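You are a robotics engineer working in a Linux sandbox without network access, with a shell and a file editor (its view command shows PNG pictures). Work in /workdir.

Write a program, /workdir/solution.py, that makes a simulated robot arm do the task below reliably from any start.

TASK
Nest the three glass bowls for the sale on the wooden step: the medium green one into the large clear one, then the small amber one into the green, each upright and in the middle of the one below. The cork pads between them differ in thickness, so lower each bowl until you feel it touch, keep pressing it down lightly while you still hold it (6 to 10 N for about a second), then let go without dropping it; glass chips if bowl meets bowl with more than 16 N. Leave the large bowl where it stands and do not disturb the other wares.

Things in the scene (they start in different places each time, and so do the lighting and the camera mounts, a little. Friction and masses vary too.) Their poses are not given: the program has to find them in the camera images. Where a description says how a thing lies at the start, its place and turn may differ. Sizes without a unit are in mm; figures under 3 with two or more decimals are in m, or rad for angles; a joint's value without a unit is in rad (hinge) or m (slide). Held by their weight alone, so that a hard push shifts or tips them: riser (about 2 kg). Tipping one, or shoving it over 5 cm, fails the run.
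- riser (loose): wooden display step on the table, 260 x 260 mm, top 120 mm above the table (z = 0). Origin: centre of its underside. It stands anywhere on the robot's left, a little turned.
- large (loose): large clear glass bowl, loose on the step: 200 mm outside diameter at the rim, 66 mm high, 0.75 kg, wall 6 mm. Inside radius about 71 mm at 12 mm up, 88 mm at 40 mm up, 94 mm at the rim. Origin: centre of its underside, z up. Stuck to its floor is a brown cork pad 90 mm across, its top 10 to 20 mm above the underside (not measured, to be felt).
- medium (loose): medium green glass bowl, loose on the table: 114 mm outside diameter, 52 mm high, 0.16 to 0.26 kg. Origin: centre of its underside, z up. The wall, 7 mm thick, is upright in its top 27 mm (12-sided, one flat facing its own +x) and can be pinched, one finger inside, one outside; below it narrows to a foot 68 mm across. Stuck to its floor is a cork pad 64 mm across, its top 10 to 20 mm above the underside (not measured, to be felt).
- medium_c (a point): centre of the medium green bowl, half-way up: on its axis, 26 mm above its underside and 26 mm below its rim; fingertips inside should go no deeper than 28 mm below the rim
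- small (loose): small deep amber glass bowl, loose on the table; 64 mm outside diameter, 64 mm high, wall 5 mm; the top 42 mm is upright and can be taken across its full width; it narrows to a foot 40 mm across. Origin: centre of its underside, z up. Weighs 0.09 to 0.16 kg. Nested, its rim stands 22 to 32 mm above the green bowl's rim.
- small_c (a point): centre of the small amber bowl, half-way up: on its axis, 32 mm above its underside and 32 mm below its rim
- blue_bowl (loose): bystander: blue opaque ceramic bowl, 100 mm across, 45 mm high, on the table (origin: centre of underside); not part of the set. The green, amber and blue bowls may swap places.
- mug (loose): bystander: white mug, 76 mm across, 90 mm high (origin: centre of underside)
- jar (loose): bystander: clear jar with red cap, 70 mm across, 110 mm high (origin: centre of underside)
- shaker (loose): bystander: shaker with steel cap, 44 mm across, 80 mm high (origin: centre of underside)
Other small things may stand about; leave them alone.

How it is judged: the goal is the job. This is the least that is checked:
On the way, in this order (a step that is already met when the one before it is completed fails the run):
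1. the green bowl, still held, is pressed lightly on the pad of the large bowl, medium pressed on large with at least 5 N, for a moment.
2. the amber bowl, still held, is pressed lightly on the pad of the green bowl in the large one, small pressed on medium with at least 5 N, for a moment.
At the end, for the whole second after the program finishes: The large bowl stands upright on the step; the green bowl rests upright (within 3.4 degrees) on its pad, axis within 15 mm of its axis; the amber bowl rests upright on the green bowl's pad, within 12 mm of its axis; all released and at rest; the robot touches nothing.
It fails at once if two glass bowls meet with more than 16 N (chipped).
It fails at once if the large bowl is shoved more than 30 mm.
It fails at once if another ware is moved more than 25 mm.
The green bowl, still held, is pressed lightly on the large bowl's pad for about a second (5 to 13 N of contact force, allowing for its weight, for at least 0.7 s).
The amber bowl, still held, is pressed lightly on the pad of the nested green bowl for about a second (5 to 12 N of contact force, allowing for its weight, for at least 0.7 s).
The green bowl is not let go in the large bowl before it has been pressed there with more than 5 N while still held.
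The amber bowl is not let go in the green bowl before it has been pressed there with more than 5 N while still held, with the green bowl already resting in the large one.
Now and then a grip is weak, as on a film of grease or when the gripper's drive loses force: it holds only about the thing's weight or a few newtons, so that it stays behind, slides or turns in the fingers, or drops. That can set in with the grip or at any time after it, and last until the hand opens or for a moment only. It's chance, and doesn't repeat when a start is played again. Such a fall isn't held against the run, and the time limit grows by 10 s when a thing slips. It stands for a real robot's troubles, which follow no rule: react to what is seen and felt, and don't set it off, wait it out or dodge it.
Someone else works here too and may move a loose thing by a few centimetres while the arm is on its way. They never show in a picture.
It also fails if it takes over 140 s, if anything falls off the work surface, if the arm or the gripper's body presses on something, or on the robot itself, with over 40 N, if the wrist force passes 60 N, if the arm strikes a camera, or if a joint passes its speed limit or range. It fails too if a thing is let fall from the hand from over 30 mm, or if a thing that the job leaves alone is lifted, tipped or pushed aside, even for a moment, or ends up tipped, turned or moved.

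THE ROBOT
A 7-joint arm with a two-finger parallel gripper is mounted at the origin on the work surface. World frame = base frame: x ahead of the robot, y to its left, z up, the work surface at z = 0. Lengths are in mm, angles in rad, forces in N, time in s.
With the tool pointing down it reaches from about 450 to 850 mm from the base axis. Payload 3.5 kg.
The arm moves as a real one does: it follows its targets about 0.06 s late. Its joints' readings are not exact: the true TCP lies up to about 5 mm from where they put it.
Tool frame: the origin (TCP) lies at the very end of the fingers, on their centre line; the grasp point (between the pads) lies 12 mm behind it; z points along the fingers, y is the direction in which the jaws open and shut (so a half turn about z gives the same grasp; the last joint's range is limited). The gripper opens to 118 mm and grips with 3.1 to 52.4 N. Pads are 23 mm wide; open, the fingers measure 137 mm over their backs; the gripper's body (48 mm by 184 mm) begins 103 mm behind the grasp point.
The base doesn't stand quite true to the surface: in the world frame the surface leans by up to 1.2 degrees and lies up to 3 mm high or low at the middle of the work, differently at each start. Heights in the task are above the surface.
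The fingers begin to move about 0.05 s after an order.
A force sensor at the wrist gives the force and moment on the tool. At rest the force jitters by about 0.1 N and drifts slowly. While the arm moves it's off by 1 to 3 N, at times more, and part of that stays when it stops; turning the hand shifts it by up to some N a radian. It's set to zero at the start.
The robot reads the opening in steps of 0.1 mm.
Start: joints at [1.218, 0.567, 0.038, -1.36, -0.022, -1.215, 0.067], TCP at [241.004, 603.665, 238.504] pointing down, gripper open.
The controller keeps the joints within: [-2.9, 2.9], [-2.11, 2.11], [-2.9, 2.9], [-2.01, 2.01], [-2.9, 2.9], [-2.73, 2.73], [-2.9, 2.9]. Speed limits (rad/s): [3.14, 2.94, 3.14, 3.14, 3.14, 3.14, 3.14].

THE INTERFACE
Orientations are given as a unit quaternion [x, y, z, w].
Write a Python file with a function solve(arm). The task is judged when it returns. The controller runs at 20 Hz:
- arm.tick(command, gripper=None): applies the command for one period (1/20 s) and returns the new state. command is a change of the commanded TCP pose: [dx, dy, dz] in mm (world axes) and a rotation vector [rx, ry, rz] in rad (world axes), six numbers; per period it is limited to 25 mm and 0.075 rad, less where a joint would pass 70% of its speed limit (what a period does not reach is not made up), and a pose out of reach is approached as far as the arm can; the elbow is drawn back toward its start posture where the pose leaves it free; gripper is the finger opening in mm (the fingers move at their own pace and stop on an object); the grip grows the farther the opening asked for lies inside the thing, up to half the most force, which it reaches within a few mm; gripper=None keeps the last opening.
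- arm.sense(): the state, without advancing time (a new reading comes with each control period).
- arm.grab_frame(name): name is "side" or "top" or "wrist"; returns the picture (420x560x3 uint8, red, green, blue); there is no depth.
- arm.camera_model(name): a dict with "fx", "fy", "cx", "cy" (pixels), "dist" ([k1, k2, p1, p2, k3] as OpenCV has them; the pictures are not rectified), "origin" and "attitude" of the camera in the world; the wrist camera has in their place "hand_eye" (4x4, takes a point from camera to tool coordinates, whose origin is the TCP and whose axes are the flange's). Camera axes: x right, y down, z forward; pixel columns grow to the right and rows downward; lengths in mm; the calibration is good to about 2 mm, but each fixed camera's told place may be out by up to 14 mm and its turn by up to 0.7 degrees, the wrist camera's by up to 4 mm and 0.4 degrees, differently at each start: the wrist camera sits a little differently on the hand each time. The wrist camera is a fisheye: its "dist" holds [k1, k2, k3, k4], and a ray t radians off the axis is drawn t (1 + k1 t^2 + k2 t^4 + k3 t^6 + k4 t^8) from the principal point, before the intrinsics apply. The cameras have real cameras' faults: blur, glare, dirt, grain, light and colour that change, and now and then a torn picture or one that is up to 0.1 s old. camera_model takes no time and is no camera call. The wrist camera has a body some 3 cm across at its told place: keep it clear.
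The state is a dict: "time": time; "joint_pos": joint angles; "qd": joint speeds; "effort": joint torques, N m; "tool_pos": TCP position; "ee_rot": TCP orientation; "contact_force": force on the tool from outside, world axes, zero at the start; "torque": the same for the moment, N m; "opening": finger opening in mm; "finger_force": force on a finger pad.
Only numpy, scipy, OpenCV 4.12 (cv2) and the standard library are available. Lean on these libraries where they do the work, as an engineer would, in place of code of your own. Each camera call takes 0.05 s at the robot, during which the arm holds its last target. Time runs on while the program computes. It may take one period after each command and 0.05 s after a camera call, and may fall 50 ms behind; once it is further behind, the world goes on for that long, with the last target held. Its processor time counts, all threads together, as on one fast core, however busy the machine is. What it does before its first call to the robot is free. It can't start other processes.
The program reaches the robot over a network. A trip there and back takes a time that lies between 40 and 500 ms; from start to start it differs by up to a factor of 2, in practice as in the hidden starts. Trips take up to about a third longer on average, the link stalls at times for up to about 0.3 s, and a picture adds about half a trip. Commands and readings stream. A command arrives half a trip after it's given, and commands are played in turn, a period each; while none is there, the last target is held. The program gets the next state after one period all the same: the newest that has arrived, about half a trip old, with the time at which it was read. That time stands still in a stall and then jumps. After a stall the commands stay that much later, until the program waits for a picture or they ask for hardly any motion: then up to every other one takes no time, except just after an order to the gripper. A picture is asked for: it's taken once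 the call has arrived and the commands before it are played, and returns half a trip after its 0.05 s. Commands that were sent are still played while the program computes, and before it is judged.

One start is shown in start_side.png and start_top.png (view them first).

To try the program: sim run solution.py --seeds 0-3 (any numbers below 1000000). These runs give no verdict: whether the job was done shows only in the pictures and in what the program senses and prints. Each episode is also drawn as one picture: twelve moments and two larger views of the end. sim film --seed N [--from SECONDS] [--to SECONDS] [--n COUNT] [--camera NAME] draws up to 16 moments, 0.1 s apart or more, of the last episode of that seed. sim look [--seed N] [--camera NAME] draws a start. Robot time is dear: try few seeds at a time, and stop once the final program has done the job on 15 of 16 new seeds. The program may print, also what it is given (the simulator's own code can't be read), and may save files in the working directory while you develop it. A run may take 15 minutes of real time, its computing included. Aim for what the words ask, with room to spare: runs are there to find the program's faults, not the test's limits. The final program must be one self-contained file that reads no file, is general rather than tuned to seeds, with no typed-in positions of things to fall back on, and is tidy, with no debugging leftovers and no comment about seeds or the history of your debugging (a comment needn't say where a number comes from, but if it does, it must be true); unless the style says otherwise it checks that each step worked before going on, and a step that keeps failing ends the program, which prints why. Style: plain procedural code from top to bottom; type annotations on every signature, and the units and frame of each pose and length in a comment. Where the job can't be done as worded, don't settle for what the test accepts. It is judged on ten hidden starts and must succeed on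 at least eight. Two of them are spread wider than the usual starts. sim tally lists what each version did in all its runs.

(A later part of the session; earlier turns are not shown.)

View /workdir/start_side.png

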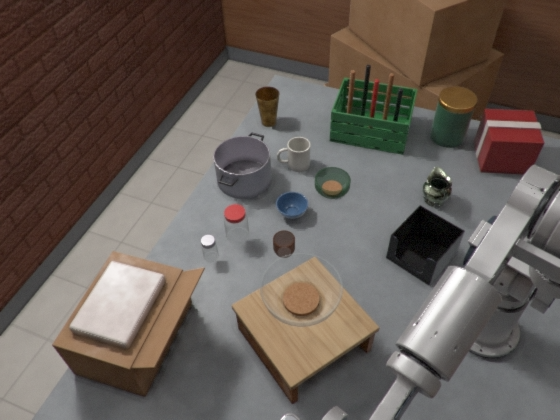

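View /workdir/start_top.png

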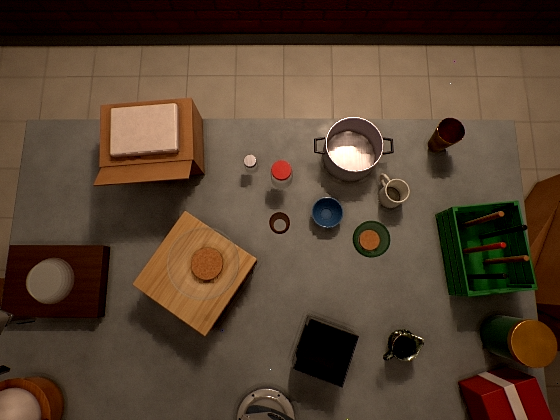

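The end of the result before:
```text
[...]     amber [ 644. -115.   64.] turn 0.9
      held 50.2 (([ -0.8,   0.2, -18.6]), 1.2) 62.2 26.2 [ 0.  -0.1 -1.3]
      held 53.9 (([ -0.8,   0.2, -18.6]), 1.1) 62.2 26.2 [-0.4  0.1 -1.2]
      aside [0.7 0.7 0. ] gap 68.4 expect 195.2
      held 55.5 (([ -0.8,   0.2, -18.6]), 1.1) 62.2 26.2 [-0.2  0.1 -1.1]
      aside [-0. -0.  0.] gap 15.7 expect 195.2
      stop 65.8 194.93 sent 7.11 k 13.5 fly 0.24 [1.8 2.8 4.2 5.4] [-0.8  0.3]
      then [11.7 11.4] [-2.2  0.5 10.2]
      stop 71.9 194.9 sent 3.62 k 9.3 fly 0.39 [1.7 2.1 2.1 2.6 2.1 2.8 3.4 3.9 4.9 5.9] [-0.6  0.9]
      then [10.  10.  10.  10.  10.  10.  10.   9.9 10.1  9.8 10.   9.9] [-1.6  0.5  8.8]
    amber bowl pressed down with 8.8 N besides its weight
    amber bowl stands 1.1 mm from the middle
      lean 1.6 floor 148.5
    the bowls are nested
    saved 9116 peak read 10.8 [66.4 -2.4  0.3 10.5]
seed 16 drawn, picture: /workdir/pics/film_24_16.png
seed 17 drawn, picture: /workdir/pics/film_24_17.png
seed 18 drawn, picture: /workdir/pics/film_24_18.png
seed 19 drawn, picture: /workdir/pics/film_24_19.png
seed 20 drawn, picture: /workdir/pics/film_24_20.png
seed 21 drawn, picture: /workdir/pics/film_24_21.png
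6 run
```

```bash
cd /workdir; python3 - <<'E'
import numpy as np
np.set_printoptions(linewidth=250,suppress=True)
for f,a,b in (('3423',95.0,98.0),('7138',98.0,100.8),('3423',58.1,60.7)):
    L=np.load(f'data/l{f}.npy'); L=L[(L[:,0]>a)&(L[:,0]<b)]; print('--')
    for r in L: print(r[:6].round(2),(r[8:10]-L[0,8:10]).round(2),((r[10:]-L[0,10:])*1e3).round(2))
E
```

```text
--
[ 95.03   2.8  198.01  -0.36  -0.89  -1.58] [0. 0.] [0. 0. 0. 0. 0. 0. 0.]
[ 95.07  -2.9  198.09  -0.46  -0.84  -0.87] [0.03 0.01] [ 0.42 -0.08 -0.41  0.08  0.01 -0.01  0.  ]
[ 95.07   2.8  198.09  -0.46  -0.84  -0.87] [0.03 0.01] [ 0.42 -0.08 -0.41  0.08  0.01 -0.01  0.  ]
[ 95.12  -2.9  197.95   0.08  -0.46  -0.86] [-0.06  0.1 ] [ 0.6   0.29 -0.82  0.09  0.88  0.01 -0.53]
[ 95.17   2.8  198.    -0.4   -0.76  -0.92] [-0.05  0.15] [ 1.06  0.34 -1.31  0.19  1.16  0.   -0.53]
[ 95.29  -2.9  197.91  -0.4   -1.22  -0.7 ] [-0.01  0.02] [ 1.96  0.8  -2.46  0.18  1.3   0.3  -1.09]
[ 95.34   2.8  197.8   -1.14  -1.44   2.19] [0.02 0.08] [ 2.06  1.12 -2.91  0.23  2.13  0.54 -1.64]
[ 95.39  -2.85 197.89  -0.97  -1.19  -0.68] [0.11 0.08] [ 2.57  1.17 -3.47  0.43  2.15  0.56 -1.63]
[ 95.44   2.8  197.8   -1.03  -1.29   3.01] [0.16 0.07] [ 2.68  1.5  -3.81  0.5   2.49  0.69 -2.18]
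[ 95.49  -2.85 197.85  -0.65  -1.54  -0.74] [0.2  0.09] [ 3.2   1.57 -4.33  0.63  2.57  0.71 -2.18]
[ 95.54   2.8  197.77  -0.95  -1.33   5.28] [0.23 0.11] [ 3.31  1.88 -4.72  0.74  3.13  0.78 -2.73]
[ 95.59   0.   197.83  -0.38  -0.88   0.02] [0.28 0.1 ] [ 3.83  1.95 -5.29  0.86  3.17  0.82 -2.73]
[ 95.65   0.   197.78  -1.09  -0.94   4.75] [0.3  0.12] [ 4.05  2.25 -5.75  1.01  3.66  0.77 -3.27]
[ 95.7    0.   197.79  -1.13  -0.95   4.64] [0.31 0.12] [ 4.48  2.39 -6.24  1.1   3.8   0.76 -3.45]
[ 95.74   0.   197.74  -1.14  -0.97   9.05] [0.31 0.11] [ 4.59  2.6  -6.57  1.16  4.18  0.76 -3.85]
[ 95.77   0.   197.78  -1.35  -0.93   6.  ] [0.33 0.13] [ 4.93  2.65 -6.89  1.26  4.19  0.74 -3.85]
[ 95.82   0.   197.72  -1.95  -1.01  11.36] [0.32 0.14] [ 5.11  2.88 -7.27  1.33  4.62  0.72 -4.36]
[ 95.87   0.   197.77  -1.84  -0.87   6.54] [0.35 0.12] [ 5.59  2.95 -7.82  1.43  4.72  0.71 -4.37]
[ 95.92   0.   197.72  -2.38  -1.09  12.  ] [0.34 0.13] [ 5.77  3.18 -8.18  1.5   5.13  0.7  -4.86]
[ 96.     0.   197.82  -0.41  -0.91   0.95] [0.43 0.2 ] [ 6.71  3.29 -9.07  1.74  5.24  0.81 -4.86]
[ 96.05   0.   197.82  -0.31  -1.14   0.63] [0.41 0.27] [ 6.95  3.29 -9.12  1.74  5.23  0.82 -4.86]
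[ 96.08   0.   197.82  -0.29  -1.25   0.68] [0.41 0.27] [ 6.95  3.29 -9.11  1.74  5.22  0.81 -4.86]
[ 96.13   0.   197.82  -0.22  -1.29   0.63] [0.41 0.27] [ 6.95  3.28 -9.12  1.74  5.23  0.82 -4.86]
[ 96.18  -2.85 197.82  -0.21  -1.27   0.63] [0.41 0.27] [ 6.95  3.28 -9.12  1.74  5.22  0.82 -4.86]
[ 96.25   2.8  197.82  -0.2   -1.17   0.64] [0.41 0.27] [ 6.95  3.29 -9.12  1.74  5.23  0.81 -4.86]
[ 96.3   -2.85 197.82  -0.15  -1.27   0.56] [0.41 0.27] [ 6.96  3.29 -9.12  1.74  5.23  0.82 -4.86]
[ 96.35   2.8  197.82  -0.3   -1.26   0.63] [0.41 0.27] [ 6.95  3.28 -9.12  1.73  5.23  0.82 -4.86]
[ 96.4   -2.85 197.82  -0.27  -1.25   0.58] [0.41 0.27] [ 6.95  3.29 -9.12  1.74  5.22  0.82 -4.38]
[ 96.45   2.8  197.9   -0.2   -0.88  -0.85] [0.26 0.29] [ 6.96  3.3  -9.09  2.02  5.26 -0.07 -4.21]
[ 96.5   -2.9  198.02  -0.36  -0.62  -0.71] [0.27 0.33] [ 6.96  3.3  -9.1   2.42  5.25 -0.7  -4.1 ]
[ 96.53   2.8  198.02  -0.43  -0.9   -0.96] [0.26 0.32] [ 6.96  3.3  -9.1   2.41  5.24 -0.71 -4.1 ]
[ 96.58  -2.9  198.02  -0.27  -0.69  -0.88] [0.27 0.32] [ 6.96  3.3  -9.11  2.41  5.24 -0.7  -4.1 ]
[ 96.62   2.8  198.02  -0.18  -1.01  -0.81] [0.26 0.36] [ 7.05  3.3  -9.11  2.42  5.24 -0.71 -4.1 ]
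[ 96.7   -2.9  198.02  -0.2   -0.57  -0.86] [0.24 0.41] [ 7.14  3.3  -9.09  2.42  5.25 -0.7  -4.1 ]
[ 96.75   2.8  198.06  -0.18  -0.29  -0.76] [0.23 0.36] [ 7.49  3.29 -9.49  2.42  5.25 -0.7  -4.3 ]
[ 96.76  -2.9  198.06  -0.07  -0.44  -0.77] [0.24 0.32] [ 7.49  3.29 -9.58  2.41  5.25 -0.7  -4.69]
[ 96.8    2.8  198.09  -0.04  -0.84  -0.77] [0.27 0.15] [ 7.51  3.3  -9.99  2.42  5.25 -0.7  -5.4 ]
[ 96.85  -2.9  198.17  -0.    -0.71  -0.57] [ 0.28 -0.03] [  7.98   3.29 -10.82   2.42   5.32  -0.7   -5.41]
[ 96.92   2.8  198.1   -0.    -0.56  -0.36] [0.16 0.17] [  8.21   3.46 -11.48   2.43   6.91  -0.7   -6.24]
[ 96.97  -2.9  198.09  -0.5   -0.96   0.33] [0.19 0.14] [  8.65   3.59 -12.03   2.42   7.05  -0.5   -6.6 ]
[ 97.05   2.8  197.96  -0.45  -0.24  -1.29] [0.29 0.22] [  9.29   4.   -12.79   2.39   7.64   0.13  -6.99]
[ 97.07  -2.9  197.94  -0.55  -0.76  -0.3 ] [0.37 0.21] [  9.34   4.12 -12.94   2.43   7.76   0.33  -7.3 ]
[ 97.16   2.8  197.81  -0.38  -0.52   2.18] [0.48 0.19] [ 10.04   4.65 -13.94   2.46   8.27   0.88  -7.71]
[ 97.21  -2.85 197.7   -1.81  -0.55  13.25] [0.54 0.18] [ 10.24   5.09 -14.44   2.57   8.74   1.02  -8.31]
[ 97.24   2.8  197.73  -1.26  -0.2   10.34] [0.52 0.15] [ 10.76   5.11 -14.97   2.55   8.76   1.06  -8.31]
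[ 97.29   0.   197.65  -1.99  -0.26  18.26] [0.52 0.17] [ 10.9    5.42 -15.29   2.66   9.16   1.02  -8.81]
[ 97.36   0.   197.68  -0.88   0.44  14.15] [0.5  0.09] [ 11.5    5.47 -16.03   2.63   9.24   1.09  -8.82]
[ 97.41   0.   197.62  -2.77   0.09  20.33] [0.55 0.1 ] [ 11.57   5.7  -16.37   2.68   9.72   1.27  -9.39]
[ 97.45   0.   197.65  -1.74   0.3   16.76] [0.53 0.06] [ 12.09   5.71 -16.92   2.65   9.74   1.32  -9.39]
[ 97.5    0.   197.59  -2.21   0.44  23.12] [0.52 0.1 ] [ 12.17   5.96 -17.2    2.73  10.27   1.3   -9.92]
[ 97.55   0.   197.63  -1.18   0.73  18.83] [0.5  0.05] [ 12.73   5.96 -17.81   2.69  10.29   1.37  -9.92]
[ 97.6    0.   197.57  -2.81   0.39  24.73] [0.54 0.07] [ 12.81   6.15 -18.12   2.74  10.75   1.52 -10.43]
[ 97.65   0.   197.63  -2.22   0.38  18.04] [0.54 0.04] [ 13.44   6.18 -18.77   2.78  10.77   1.55 -10.43]
[ 97.71   0.   197.66  -2.     0.01  15.46] [0.52 0.1 ] [ 13.96   6.2  -19.11   2.81  10.77   1.56 -10.43]
[ 97.76   0.   197.66  -1.92  -0.16  15.32] [0.51 0.12] [ 14.02   6.2  -19.12   2.8   10.77   1.56 -10.43]
[ 97.81   0.   197.66  -1.94  -0.14  15.28] [0.51 0.12] [ 14.01   6.2  -19.12   2.81  10.77   1.56 -10.42]
[ 97.86   0.   197.66  -1.93  -0.07  15.34] [0.51 0.12] [ 14.02   6.2  -19.12   2.8   10.77   1.56 -10.43]
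[ 97.9    1.2  197.66  -1.92  -0.14  15.37] [0.51 0.12] [ 14.02   6.2  -19.12   2.8   10.77   1.56 -10.42]
[ 97.95   1.2  197.66  -1.92  -0.16  15.32] [0.51 0.12] [ 14.02   6.2  -19.12   2.81  10.77   1.56 -10.43]
--
[ 98.06   2.8  199.62   0.46   0.68  -0.51] [0. 0.] [0. 0. 0. 0. 0. 0. 0.]
[ 98.12  -2.9  199.57   0.3    0.23   0.66] [0.03 0.05] [ 0.13  0.1  -0.18 -0.    0.19  0.24 -0.01]
[ 98.17   2.8  199.55   0.26   0.11   1.22] [0.02 0.04] [ 0.19  0.14 -0.44  0.    0.56  0.29 -0.  ]
[ 98.21  -2.85 199.55   0.3    0.12   1.33] [0.02 0.03] [ 0.27  0.16 -0.62  0.02  0.72  0.3  -0.43]
[ 98.24   2.8  199.5    0.52   0.21   2.53] [0.01 0.02] [ 0.33  0.25 -0.73  0.03  0.77  0.3  -0.47]
[ 98.29  -2.85 199.51   0.61   0.25   2.21] [0.   0.02] [ 0.42  0.24 -0.81  0.03  0.77  0.31 -0.47]
[ 98.33   2.8  199.46  -0.33  -0.07   4.46] [0.03 0.03] [ 0.53  0.34 -0.93  0.02  0.77  0.46 -0.47]
[ 98.38   0.   199.48  -0.22  -0.02   3.73] [0.04 0.02] [ 0.62  0.32 -1.05  0.03  0.77  0.47 -0.47]
[ 98.46   0.   199.45  -0.14  -0.01   5.1 ] [0.03 0.01] [ 0.8   0.4  -1.24  0.05  0.77  0.47 -0.47]
[ 98.51   0.   199.45  -0.04   0.07   5.38] [0.03 0.01] [ 0.9   0.43 -1.35  0.05  0.77  0.48 -0.47]
[ 98.57   0.   199.43  -0.12   0.13   6.3 ] [ 0.03 -0.01] [ 1.03  0.49 -1.49  0.07  0.77  0.48 -0.47]
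[ 98.62   0.   199.41  -0.88  -0.17   7.71] [0.06 0.01] [ 1.14  0.53 -1.61  0.07  0.78  0.62 -0.93]
[ 98.67   0.   199.41  -0.86   0.02   7.8 ] [ 0.06 -0.01] [ 1.24  0.56 -1.75  0.07  0.78  0.62 -0.94]
[ 98.72   0.   199.4   -0.96   0.1    8.35] [ 0.06 -0.01] [ 1.35  0.59 -1.87  0.08  0.78  0.62 -0.94]
[ 98.77   0.   199.39  -0.82   0.16   8.59] [ 0.05 -0.02] [ 1.45  0.61 -1.97  0.09  0.78  0.63 -0.94]
[ 98.82   0.   199.38  -0.27  -0.38   9.2 ] [0.02 0.03] [ 1.54  0.64 -2.12  0.1   1.07  0.64 -0.94]
[ 98.83   0.   199.37  -0.27  -0.43   9.87] [0.01 0.03] [ 1.55  0.66 -2.2   0.11  1.23  0.65 -0.95]
[ 98.88   0.   199.38  -0.26   0.05   9.2 ] [ 0.03 -0.03] [ 1.59  0.66 -2.37  0.11  1.28  0.66 -0.94]
[ 98.92   0.   199.39  -0.15   0.27   8.9 ] [ 0.02 -0.03] [ 1.7   0.65 -2.5   0.11  1.28  0.67 -0.94]
[ 99.02   0.   199.4    0.43   0.52   8.05] [ 0.01 -0.03] [ 1.98  0.66 -2.77  0.11  1.28  0.69 -1.32]
[ 99.04   0.   199.4    0.43   0.5    8.  ] [ 0.01 -0.03] [ 2.04  0.67 -2.83  0.11  1.28  0.71 -1.34]
[ 99.08   0.   199.4    0.41   0.63   7.69] [ 0.   -0.03] [ 2.11  0.67 -2.9   0.1   1.29  0.71 -1.37]
[ 99.13   0.   199.41   0.54   0.7    7.61] [-0.   -0.03] [ 2.19  0.67 -2.97  0.11  1.29  0.71 -1.42]
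[ 99.21   0.   199.41   0.63   0.72   7.28] [-0.   -0.03] [ 2.29  0.67 -3.08  0.11  1.29  0.73 -1.48]
[ 99.25   0.   199.41   0.75   0.88   7.07] [-0.01 -0.03] [ 2.34  0.68 -3.14  0.11  1.29  0.73 -1.51]
[ 99.3    0.   199.42   0.83   0.94   6.95] [-0.01 -0.03] [ 2.41  0.67 -3.21  0.11  1.29  0.74 -1.55]
[ 99.35   0.   199.41   0.87   0.91   6.77] [-0.01 -0.04] [ 2.48  0.68 -3.28  0.11  1.29  0.74 -1.59]
[ 99.42   0.   199.41   1.55   0.59   6.94] [-0.05 -0.01] [ 2.51  0.68 -3.51  0.12  1.82  0.77 -1.68]
[ 99.47   0.   199.42   1.59   0.75   6.6 ] [-0.05 -0.03] [ 2.54  0.68 -3.65  0.12  1.96  0.78 -1.7 ]
[ 99.52   0.   199.41   1.65   0.79   6.48] [-0.06 -0.03] [ 2.59  0.68 -3.71  0.12  2.    0.79 -1.74]
[ 99.56   0.   199.42   1.77   0.89   6.33] [-0.06 -0.03] [ 2.63  0.68 -3.77  0.12  2.02  0.79 -1.77]
[ 99.58   0.   199.42   1.83   0.88   6.21] [-0.06 -0.02] [ 2.67  0.68 -3.81  0.12  2.05  0.79 -1.81]
[ 99.63  -2.85 199.42   2.06   1.04   5.96] [-0.07 -0.03] [ 2.75  0.68 -3.94  0.12  2.11  0.81 -1.86]
[ 99.67   2.8  199.43   2.12   1.     5.88] [-0.07 -0.03] [ 2.8   0.68 -4.    0.12  2.14  0.81 -1.88]
[ 99.72  -2.85 199.43   2.02   1.11   5.83] [-0.07 -0.03] [ 2.85  0.69 -4.07  0.13  2.18  0.82 -1.92]
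[ 99.77   2.8  199.43   2.17   1.06   5.69] [-0.08 -0.03] [ 2.9   0.69 -4.13  0.13  2.21  0.83 -1.95]
[ 99.84  -2.85 199.43   2.29   1.11   5.59] [-0.08 -0.03] [ 2.97  0.69 -4.23  0.13  2.26  0.83 -2.  ]
[ 99.88   2.8  199.43   2.46   1.08   5.41] [-0.09 -0.03] [ 3.    0.69 -4.27  0.13  2.28  0.84 -2.02]
[ 99.92  -2.85 199.43   2.48   1.15   5.25] [-0.09 -0.03] [ 3.05  0.69 -4.33  0.13  2.32  0.84 -2.05]
[100.     2.8  199.32  -0.86  -0.14  13.78] [ 0.03 -0.02] [ 3.16  0.93 -4.62  0.16  2.47  1.25 -2.31]
[100.05  -2.85 199.34  -0.97   0.34  12.64] [ 0.03 -0.06] [ 3.25  0.92 -4.79  0.15  2.5   1.27 -2.31]
[100.11   2.8  199.34  -0.74   0.18  12.31] [ 0.02 -0.04] [ 3.37  0.92 -4.87  0.14  2.49  1.28 -2.3 ]
[100.16   0.   199.34  -0.66   0.17  12.26] [ 0.02 -0.04] [ 3.42  0.92 -4.91  0.15  2.48  1.28 -2.3 ]
[100.19   0.   199.34  -0.54   0.32  12.07] [ 0.01 -0.04] [ 3.47  0.92 -4.96  0.14  2.49  1.29 -2.3 ]
[100.24   0.   199.35  -0.58   0.21  11.96] [ 0.01 -0.05] [ 3.51  0.92 -5.01  0.14  2.49  1.29 -2.3 ]
[100.32   0.   199.34  -0.52   0.29  12.56] [ 0.02 -0.06] [ 3.6   0.96 -5.12  0.16  2.49  1.29 -2.3 ]
[100.37   0.   199.34  -0.49   0.43  12.91] [ 0.02 -0.06] [ 3.64  0.97 -5.16  0.16  2.49  1.29 -2.31]
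[100.42   0.   199.28  -1.64   0.18  18.  ] [ 0.05 -0.07] [ 3.72  1.12 -5.28  0.2   2.48  1.37 -2.31]
[100.47   0.   199.28  -1.62   0.23  17.21] [ 0.05 -0.08] [ 3.75  1.1  -5.35  0.2   2.49  1.37 -2.31]
[100.5    0.   199.28  -1.44   0.25  17.27] [ 0.05 -0.07] [ 3.78  1.11 -5.35  0.2   2.48  1.37 -2.31]
[100.54   0.   199.29  -1.35   0.2   17.25] [ 0.05 -0.07] [ 3.8   1.1  -5.38  0.2   2.49  1.37 -2.31]
[100.59   0.   199.29  -1.28   0.22  16.93] [ 0.04 -0.08] [ 3.85  1.11 -5.43  0.2   2.49  1.38 -2.3 ]
[100.67   0.   199.29  -1.23   0.39  16.59] [ 0.04 -0.08] [ 3.95  1.11 -5.54  0.2   2.49  1.39 -2.3 ]
[100.72   0.   199.29  -1.22   0.43  16.41] [ 0.04 -0.08] [ 4.    1.11 -5.59  0.2   2.49  1.39 -2.3 ]
[100.77   1.2  199.29  -1.12   0.43  16.43] [ 0.04 -0.08] [ 4.03  1.11 -5.62  0.2   2.49  1.39 -2.3 ]
--
[ 58.12  -2.9  196.91   0.28  -0.67  -0.96] [0. 0.] [0. 0. 0. 0. 0. 0. 0.]
[ 58.17   2.8  196.77  -0.04  -0.62  -0.05] [-0.03 -0.02] [ 0.59  0.46 -0.86  0.02  0.53  0.15 -0.81]
[ 58.22  -2.9  196.84   0.02  -0.61  -0.8 ] [0.05 0.01] [ 1.3   0.58 -1.68  0.26  0.83  0.2  -0.82]
[ 58.31   2.8  196.76  -0.66  -1.26   0.33] [0.05 0.05] [ 2.47  1.11 -3.22  0.47  1.75  0.35 -1.65]
[ 58.34  -2.85 196.79  -0.38  -1.03  -0.09] [0.07 0.01] [ 2.92  1.19 -3.76  0.54  1.77  0.36 -1.83]
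[ 58.39   2.8  196.64  -0.68  -0.33   2.4 ] [0.07 0.07] [ 3.49  1.69 -4.59  0.61  2.58  0.61 -2.47]
[ 58.44  -2.85 196.73  -0.26  -0.7    0.81] [0.15 0.03] [ 4.2   1.73 -5.41  0.81  2.59  0.62 -2.65]
[ 58.49   2.8  196.59  -0.65   0.05   3.79] [0.11 0.11] [ 4.76  2.22 -6.22  0.88  3.44  0.78 -3.29]
[ 58.54   0.   196.69  -0.9   -0.56   2.01] [0.19 0.07] [ 5.47  2.27 -7.04  1.09  3.45  0.77 -3.46]
[ 58.6    0.   196.59  -1.33  -0.63   4.22] [0.15 0.13] [ 6.14  2.72 -7.99  1.25  4.29  0.76 -4.1 ]
[ 58.65   0.   196.62  -0.91  -0.6    3.83] [0.19 0.08] [ 6.78  2.88 -8.81  1.4   4.42  0.77 -4.56]
[ 58.7    0.   196.54  -1.28  -0.49   5.36] [0.15 0.14] [ 7.38  3.25 -9.61  1.54  5.13  0.75 -4.91]
[ 58.75   0.   196.58  -1.04  -0.66   4.88] [0.19 0.09] [  8.01   3.4  -10.42   1.69   5.27   0.76  -5.37]
[ 58.8    0.   196.52  -1.65  -0.53   6.27] [0.17 0.16] [  8.61   3.75 -11.21   1.87   5.97   0.72  -5.7 ]
[ 58.85   0.   196.55  -1.31  -0.21   6.02] [0.2  0.11] [  9.24   3.91 -12.02   2.     6.11   0.73  -6.11]
[ 58.89   0.   196.46  -1.81   0.45   8.72] [0.16 0.17] [  9.7    4.23 -12.67   2.09   6.77   0.74  -6.46]
[ 58.89   0.   196.46  -1.81   0.45   8.72] [0.16 0.17] [  9.7    4.23 -12.67   2.09   6.77   0.74  -6.46]
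[ 58.94   0.   196.61  -1.33  -0.83   2.68] [0.34 0.2 ] [ 10.34   4.29 -13.35   2.5    6.74   0.73  -6.45]
[ 58.99   0.   196.62  -1.27  -0.91   2.27] [0.33 0.18] [ 10.51   4.29 -13.53   2.49   6.75   0.74  -6.46]
[ 59.07   0.   196.62  -1.34  -0.9    2.38] [0.33 0.19] [ 10.51   4.3  -13.53   2.49   6.75   0.74  -6.46]
[ 59.12  -2.85 196.62  -1.21  -0.78   2.43] [0.33 0.19] [ 10.51   4.3  -13.53   2.49   6.75   0.74  -6.45]
[ 59.18   2.8  196.62  -1.23  -0.81   2.5 ] [0.33 0.19] [ 10.51   4.3  -13.53   2.49   6.75   0.73  -6.45]
[ 59.22  -2.85 196.62  -1.29  -0.84   2.46] [0.33 0.19] [ 10.51   4.3  -13.53   2.49   6.74   0.74  -6.46]
[ 59.27   2.8  196.63  -0.09  -0.26   2.03] [0.27 0.17] [ 10.51   4.3  -13.53   2.52   6.75   0.5   -6.46]
[ 59.27  -2.85 196.63  -0.09  -0.26   2.03] [0.27 0.17] [ 10.51   4.3  -13.53   2.52   6.75   0.5   -6.46]
[ 59.27   2.8  196.63  -0.09  -0.26   2.03] [0.27 0.17] [ 10.51   4.3  -13.53   2.52   6.75   0.5   -6.46]
[ 59.4   -2.85 196.79  -0.02  -0.97  -0.98] [0.15 0.18] [ 10.5    4.32 -13.52   3.07   6.74  -0.78  -6.45]
[ 59.45   2.8  196.79   0.04  -0.68  -0.93] [0.04 0.15] [ 10.5    4.32 -13.52   3.09   6.75  -1.15  -6.46]
[ 59.52  -2.9  196.79  -0.07  -0.88  -0.64] [0.03 0.15] [ 10.5    4.32 -13.52   3.09   6.75  -1.18  -6.46]
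[ 59.6    2.8  196.79  -0.03  -0.82  -0.64] [0.02 0.15] [ 10.51   4.32 -13.52   3.09   6.75  -1.18  -6.46]
[ 59.65  -2.9  196.8    0.03  -0.97  -0.7 ] [0.02 0.16] [ 10.59   4.32 -13.58   3.09   6.74  -1.18  -6.46]
[ 59.7    2.8  196.84  -0.21  -0.84  -0.65] [0.01 0.  ] [ 11.07   4.34 -14.35   3.08   6.76  -1.19  -6.46]
[ 59.75  -2.9  196.9    0.22  -1.33  -0.86] [ 0.03 -0.3 ] [ 11.6    4.38 -15.47   3.08   6.75  -1.19  -6.87]
[ 59.8    2.8  196.93  -0.35  -1.3   -0.72] [ 0.04 -0.41] [ 12.26   4.45 -16.51   3.07   7.11  -1.02  -7.61]
[ 59.85  -2.9  196.87  -0.3   -1.45  -0.95] [ 0.07 -0.29] [ 12.86   4.68 -17.35   3.08   8.02  -0.58  -7.99]
[ 59.9    2.8  196.86  -0.27  -1.04  -0.28] [ 0.07 -0.28] [ 13.56   4.83 -18.13   3.08   8.28  -0.39  -8.58]
[ 59.94  -2.9  196.69  -0.6   -0.55   1.01] [ 0.08 -0.13] [ 14.04   5.28 -18.72   3.09   9.15   0.03  -8.96]
[ 59.99   2.8  196.72  -0.15  -0.8    0.91] [ 0.06 -0.16] [ 14.79   5.33 -19.5    3.11   9.21   0.07  -9.18]
[ 60.05  -2.85 196.53  -1.06  -0.32   5.59] [ 0.04 -0.03] [ 15.48   5.92 -20.4    3.15  10.2    0.42  -9.89]
[ 60.1    2.8  196.51  -1.24  -0.38   6.59] [ 0.04 -0.04] [ 16.18   6.09 -21.18   3.16  10.43   0.58 -10.41]
[ 60.15   0.   196.41  -1.54   0.15  11.69] [0.02 0.  ] [ 16.77   6.48 -21.99   3.23  11.07   0.73 -10.76]
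[ 60.2    0.   196.4   -1.32   0.01  12.39] [ 0.02 -0.02] [ 17.44   6.62 -22.77   3.25  11.3    0.88 -11.21]
[ 60.25   0.   196.35  -1.6    0.41  15.82] [ 0.02 -0.03] [ 18.     6.89 -23.59   3.3   11.8    0.99 -11.53]
[ 60.29   0.   196.37  -1.03   0.66  14.26] [-0.   -0.07] [ 18.58   6.95 -24.22   3.3   11.87   1.04 -11.69]
[ 60.34   0.   196.31  -1.98   0.41  18.32] [ 0.02 -0.04] [ 19.07   7.25 -25.     3.39  12.53   1.22 -12.3 ]
[ 60.4    0.   196.35  -2.06   0.2   16.05] [ 0.05 -0.06] [ 19.8    7.42 -25.88   3.56  12.79   1.2  -12.75]
[ 60.45   0.   196.32  -2.58   0.16  17.72] [ 0.04 -0.05] [ 20.32   7.68 -26.66   3.7   13.32   1.18 -13.07]
[ 60.5    0.   196.33  -2.6    0.15  17.07] [ 0.05 -0.06] [ 20.91   7.84 -27.38   3.81  13.56   1.19 -13.43]
[ 60.55   0.   196.32  -3.12   0.05  17.63] [ 0.06 -0.05] [ 21.43   8.1  -28.14   3.98  14.05   1.16 -13.8 ]
[ 60.58   0.   196.38  -3.44  -0.28  13.41] [ 0.11 -0.03] [ 21.89   8.16 -28.57   4.15  14.06   1.11 -13.8 ]
[ 60.61   0.   196.38  -3.38  -0.3   12.72] [ 0.1  -0.01] [ 22.09   8.17 -28.72   4.15  14.06   1.12 -13.8 ]
[ 60.66   0.   196.38  -3.41  -0.32  12.76] [0.08 0.02] [ 22.21   8.17 -28.75   4.14  14.06   1.12 -13.8 ]
```

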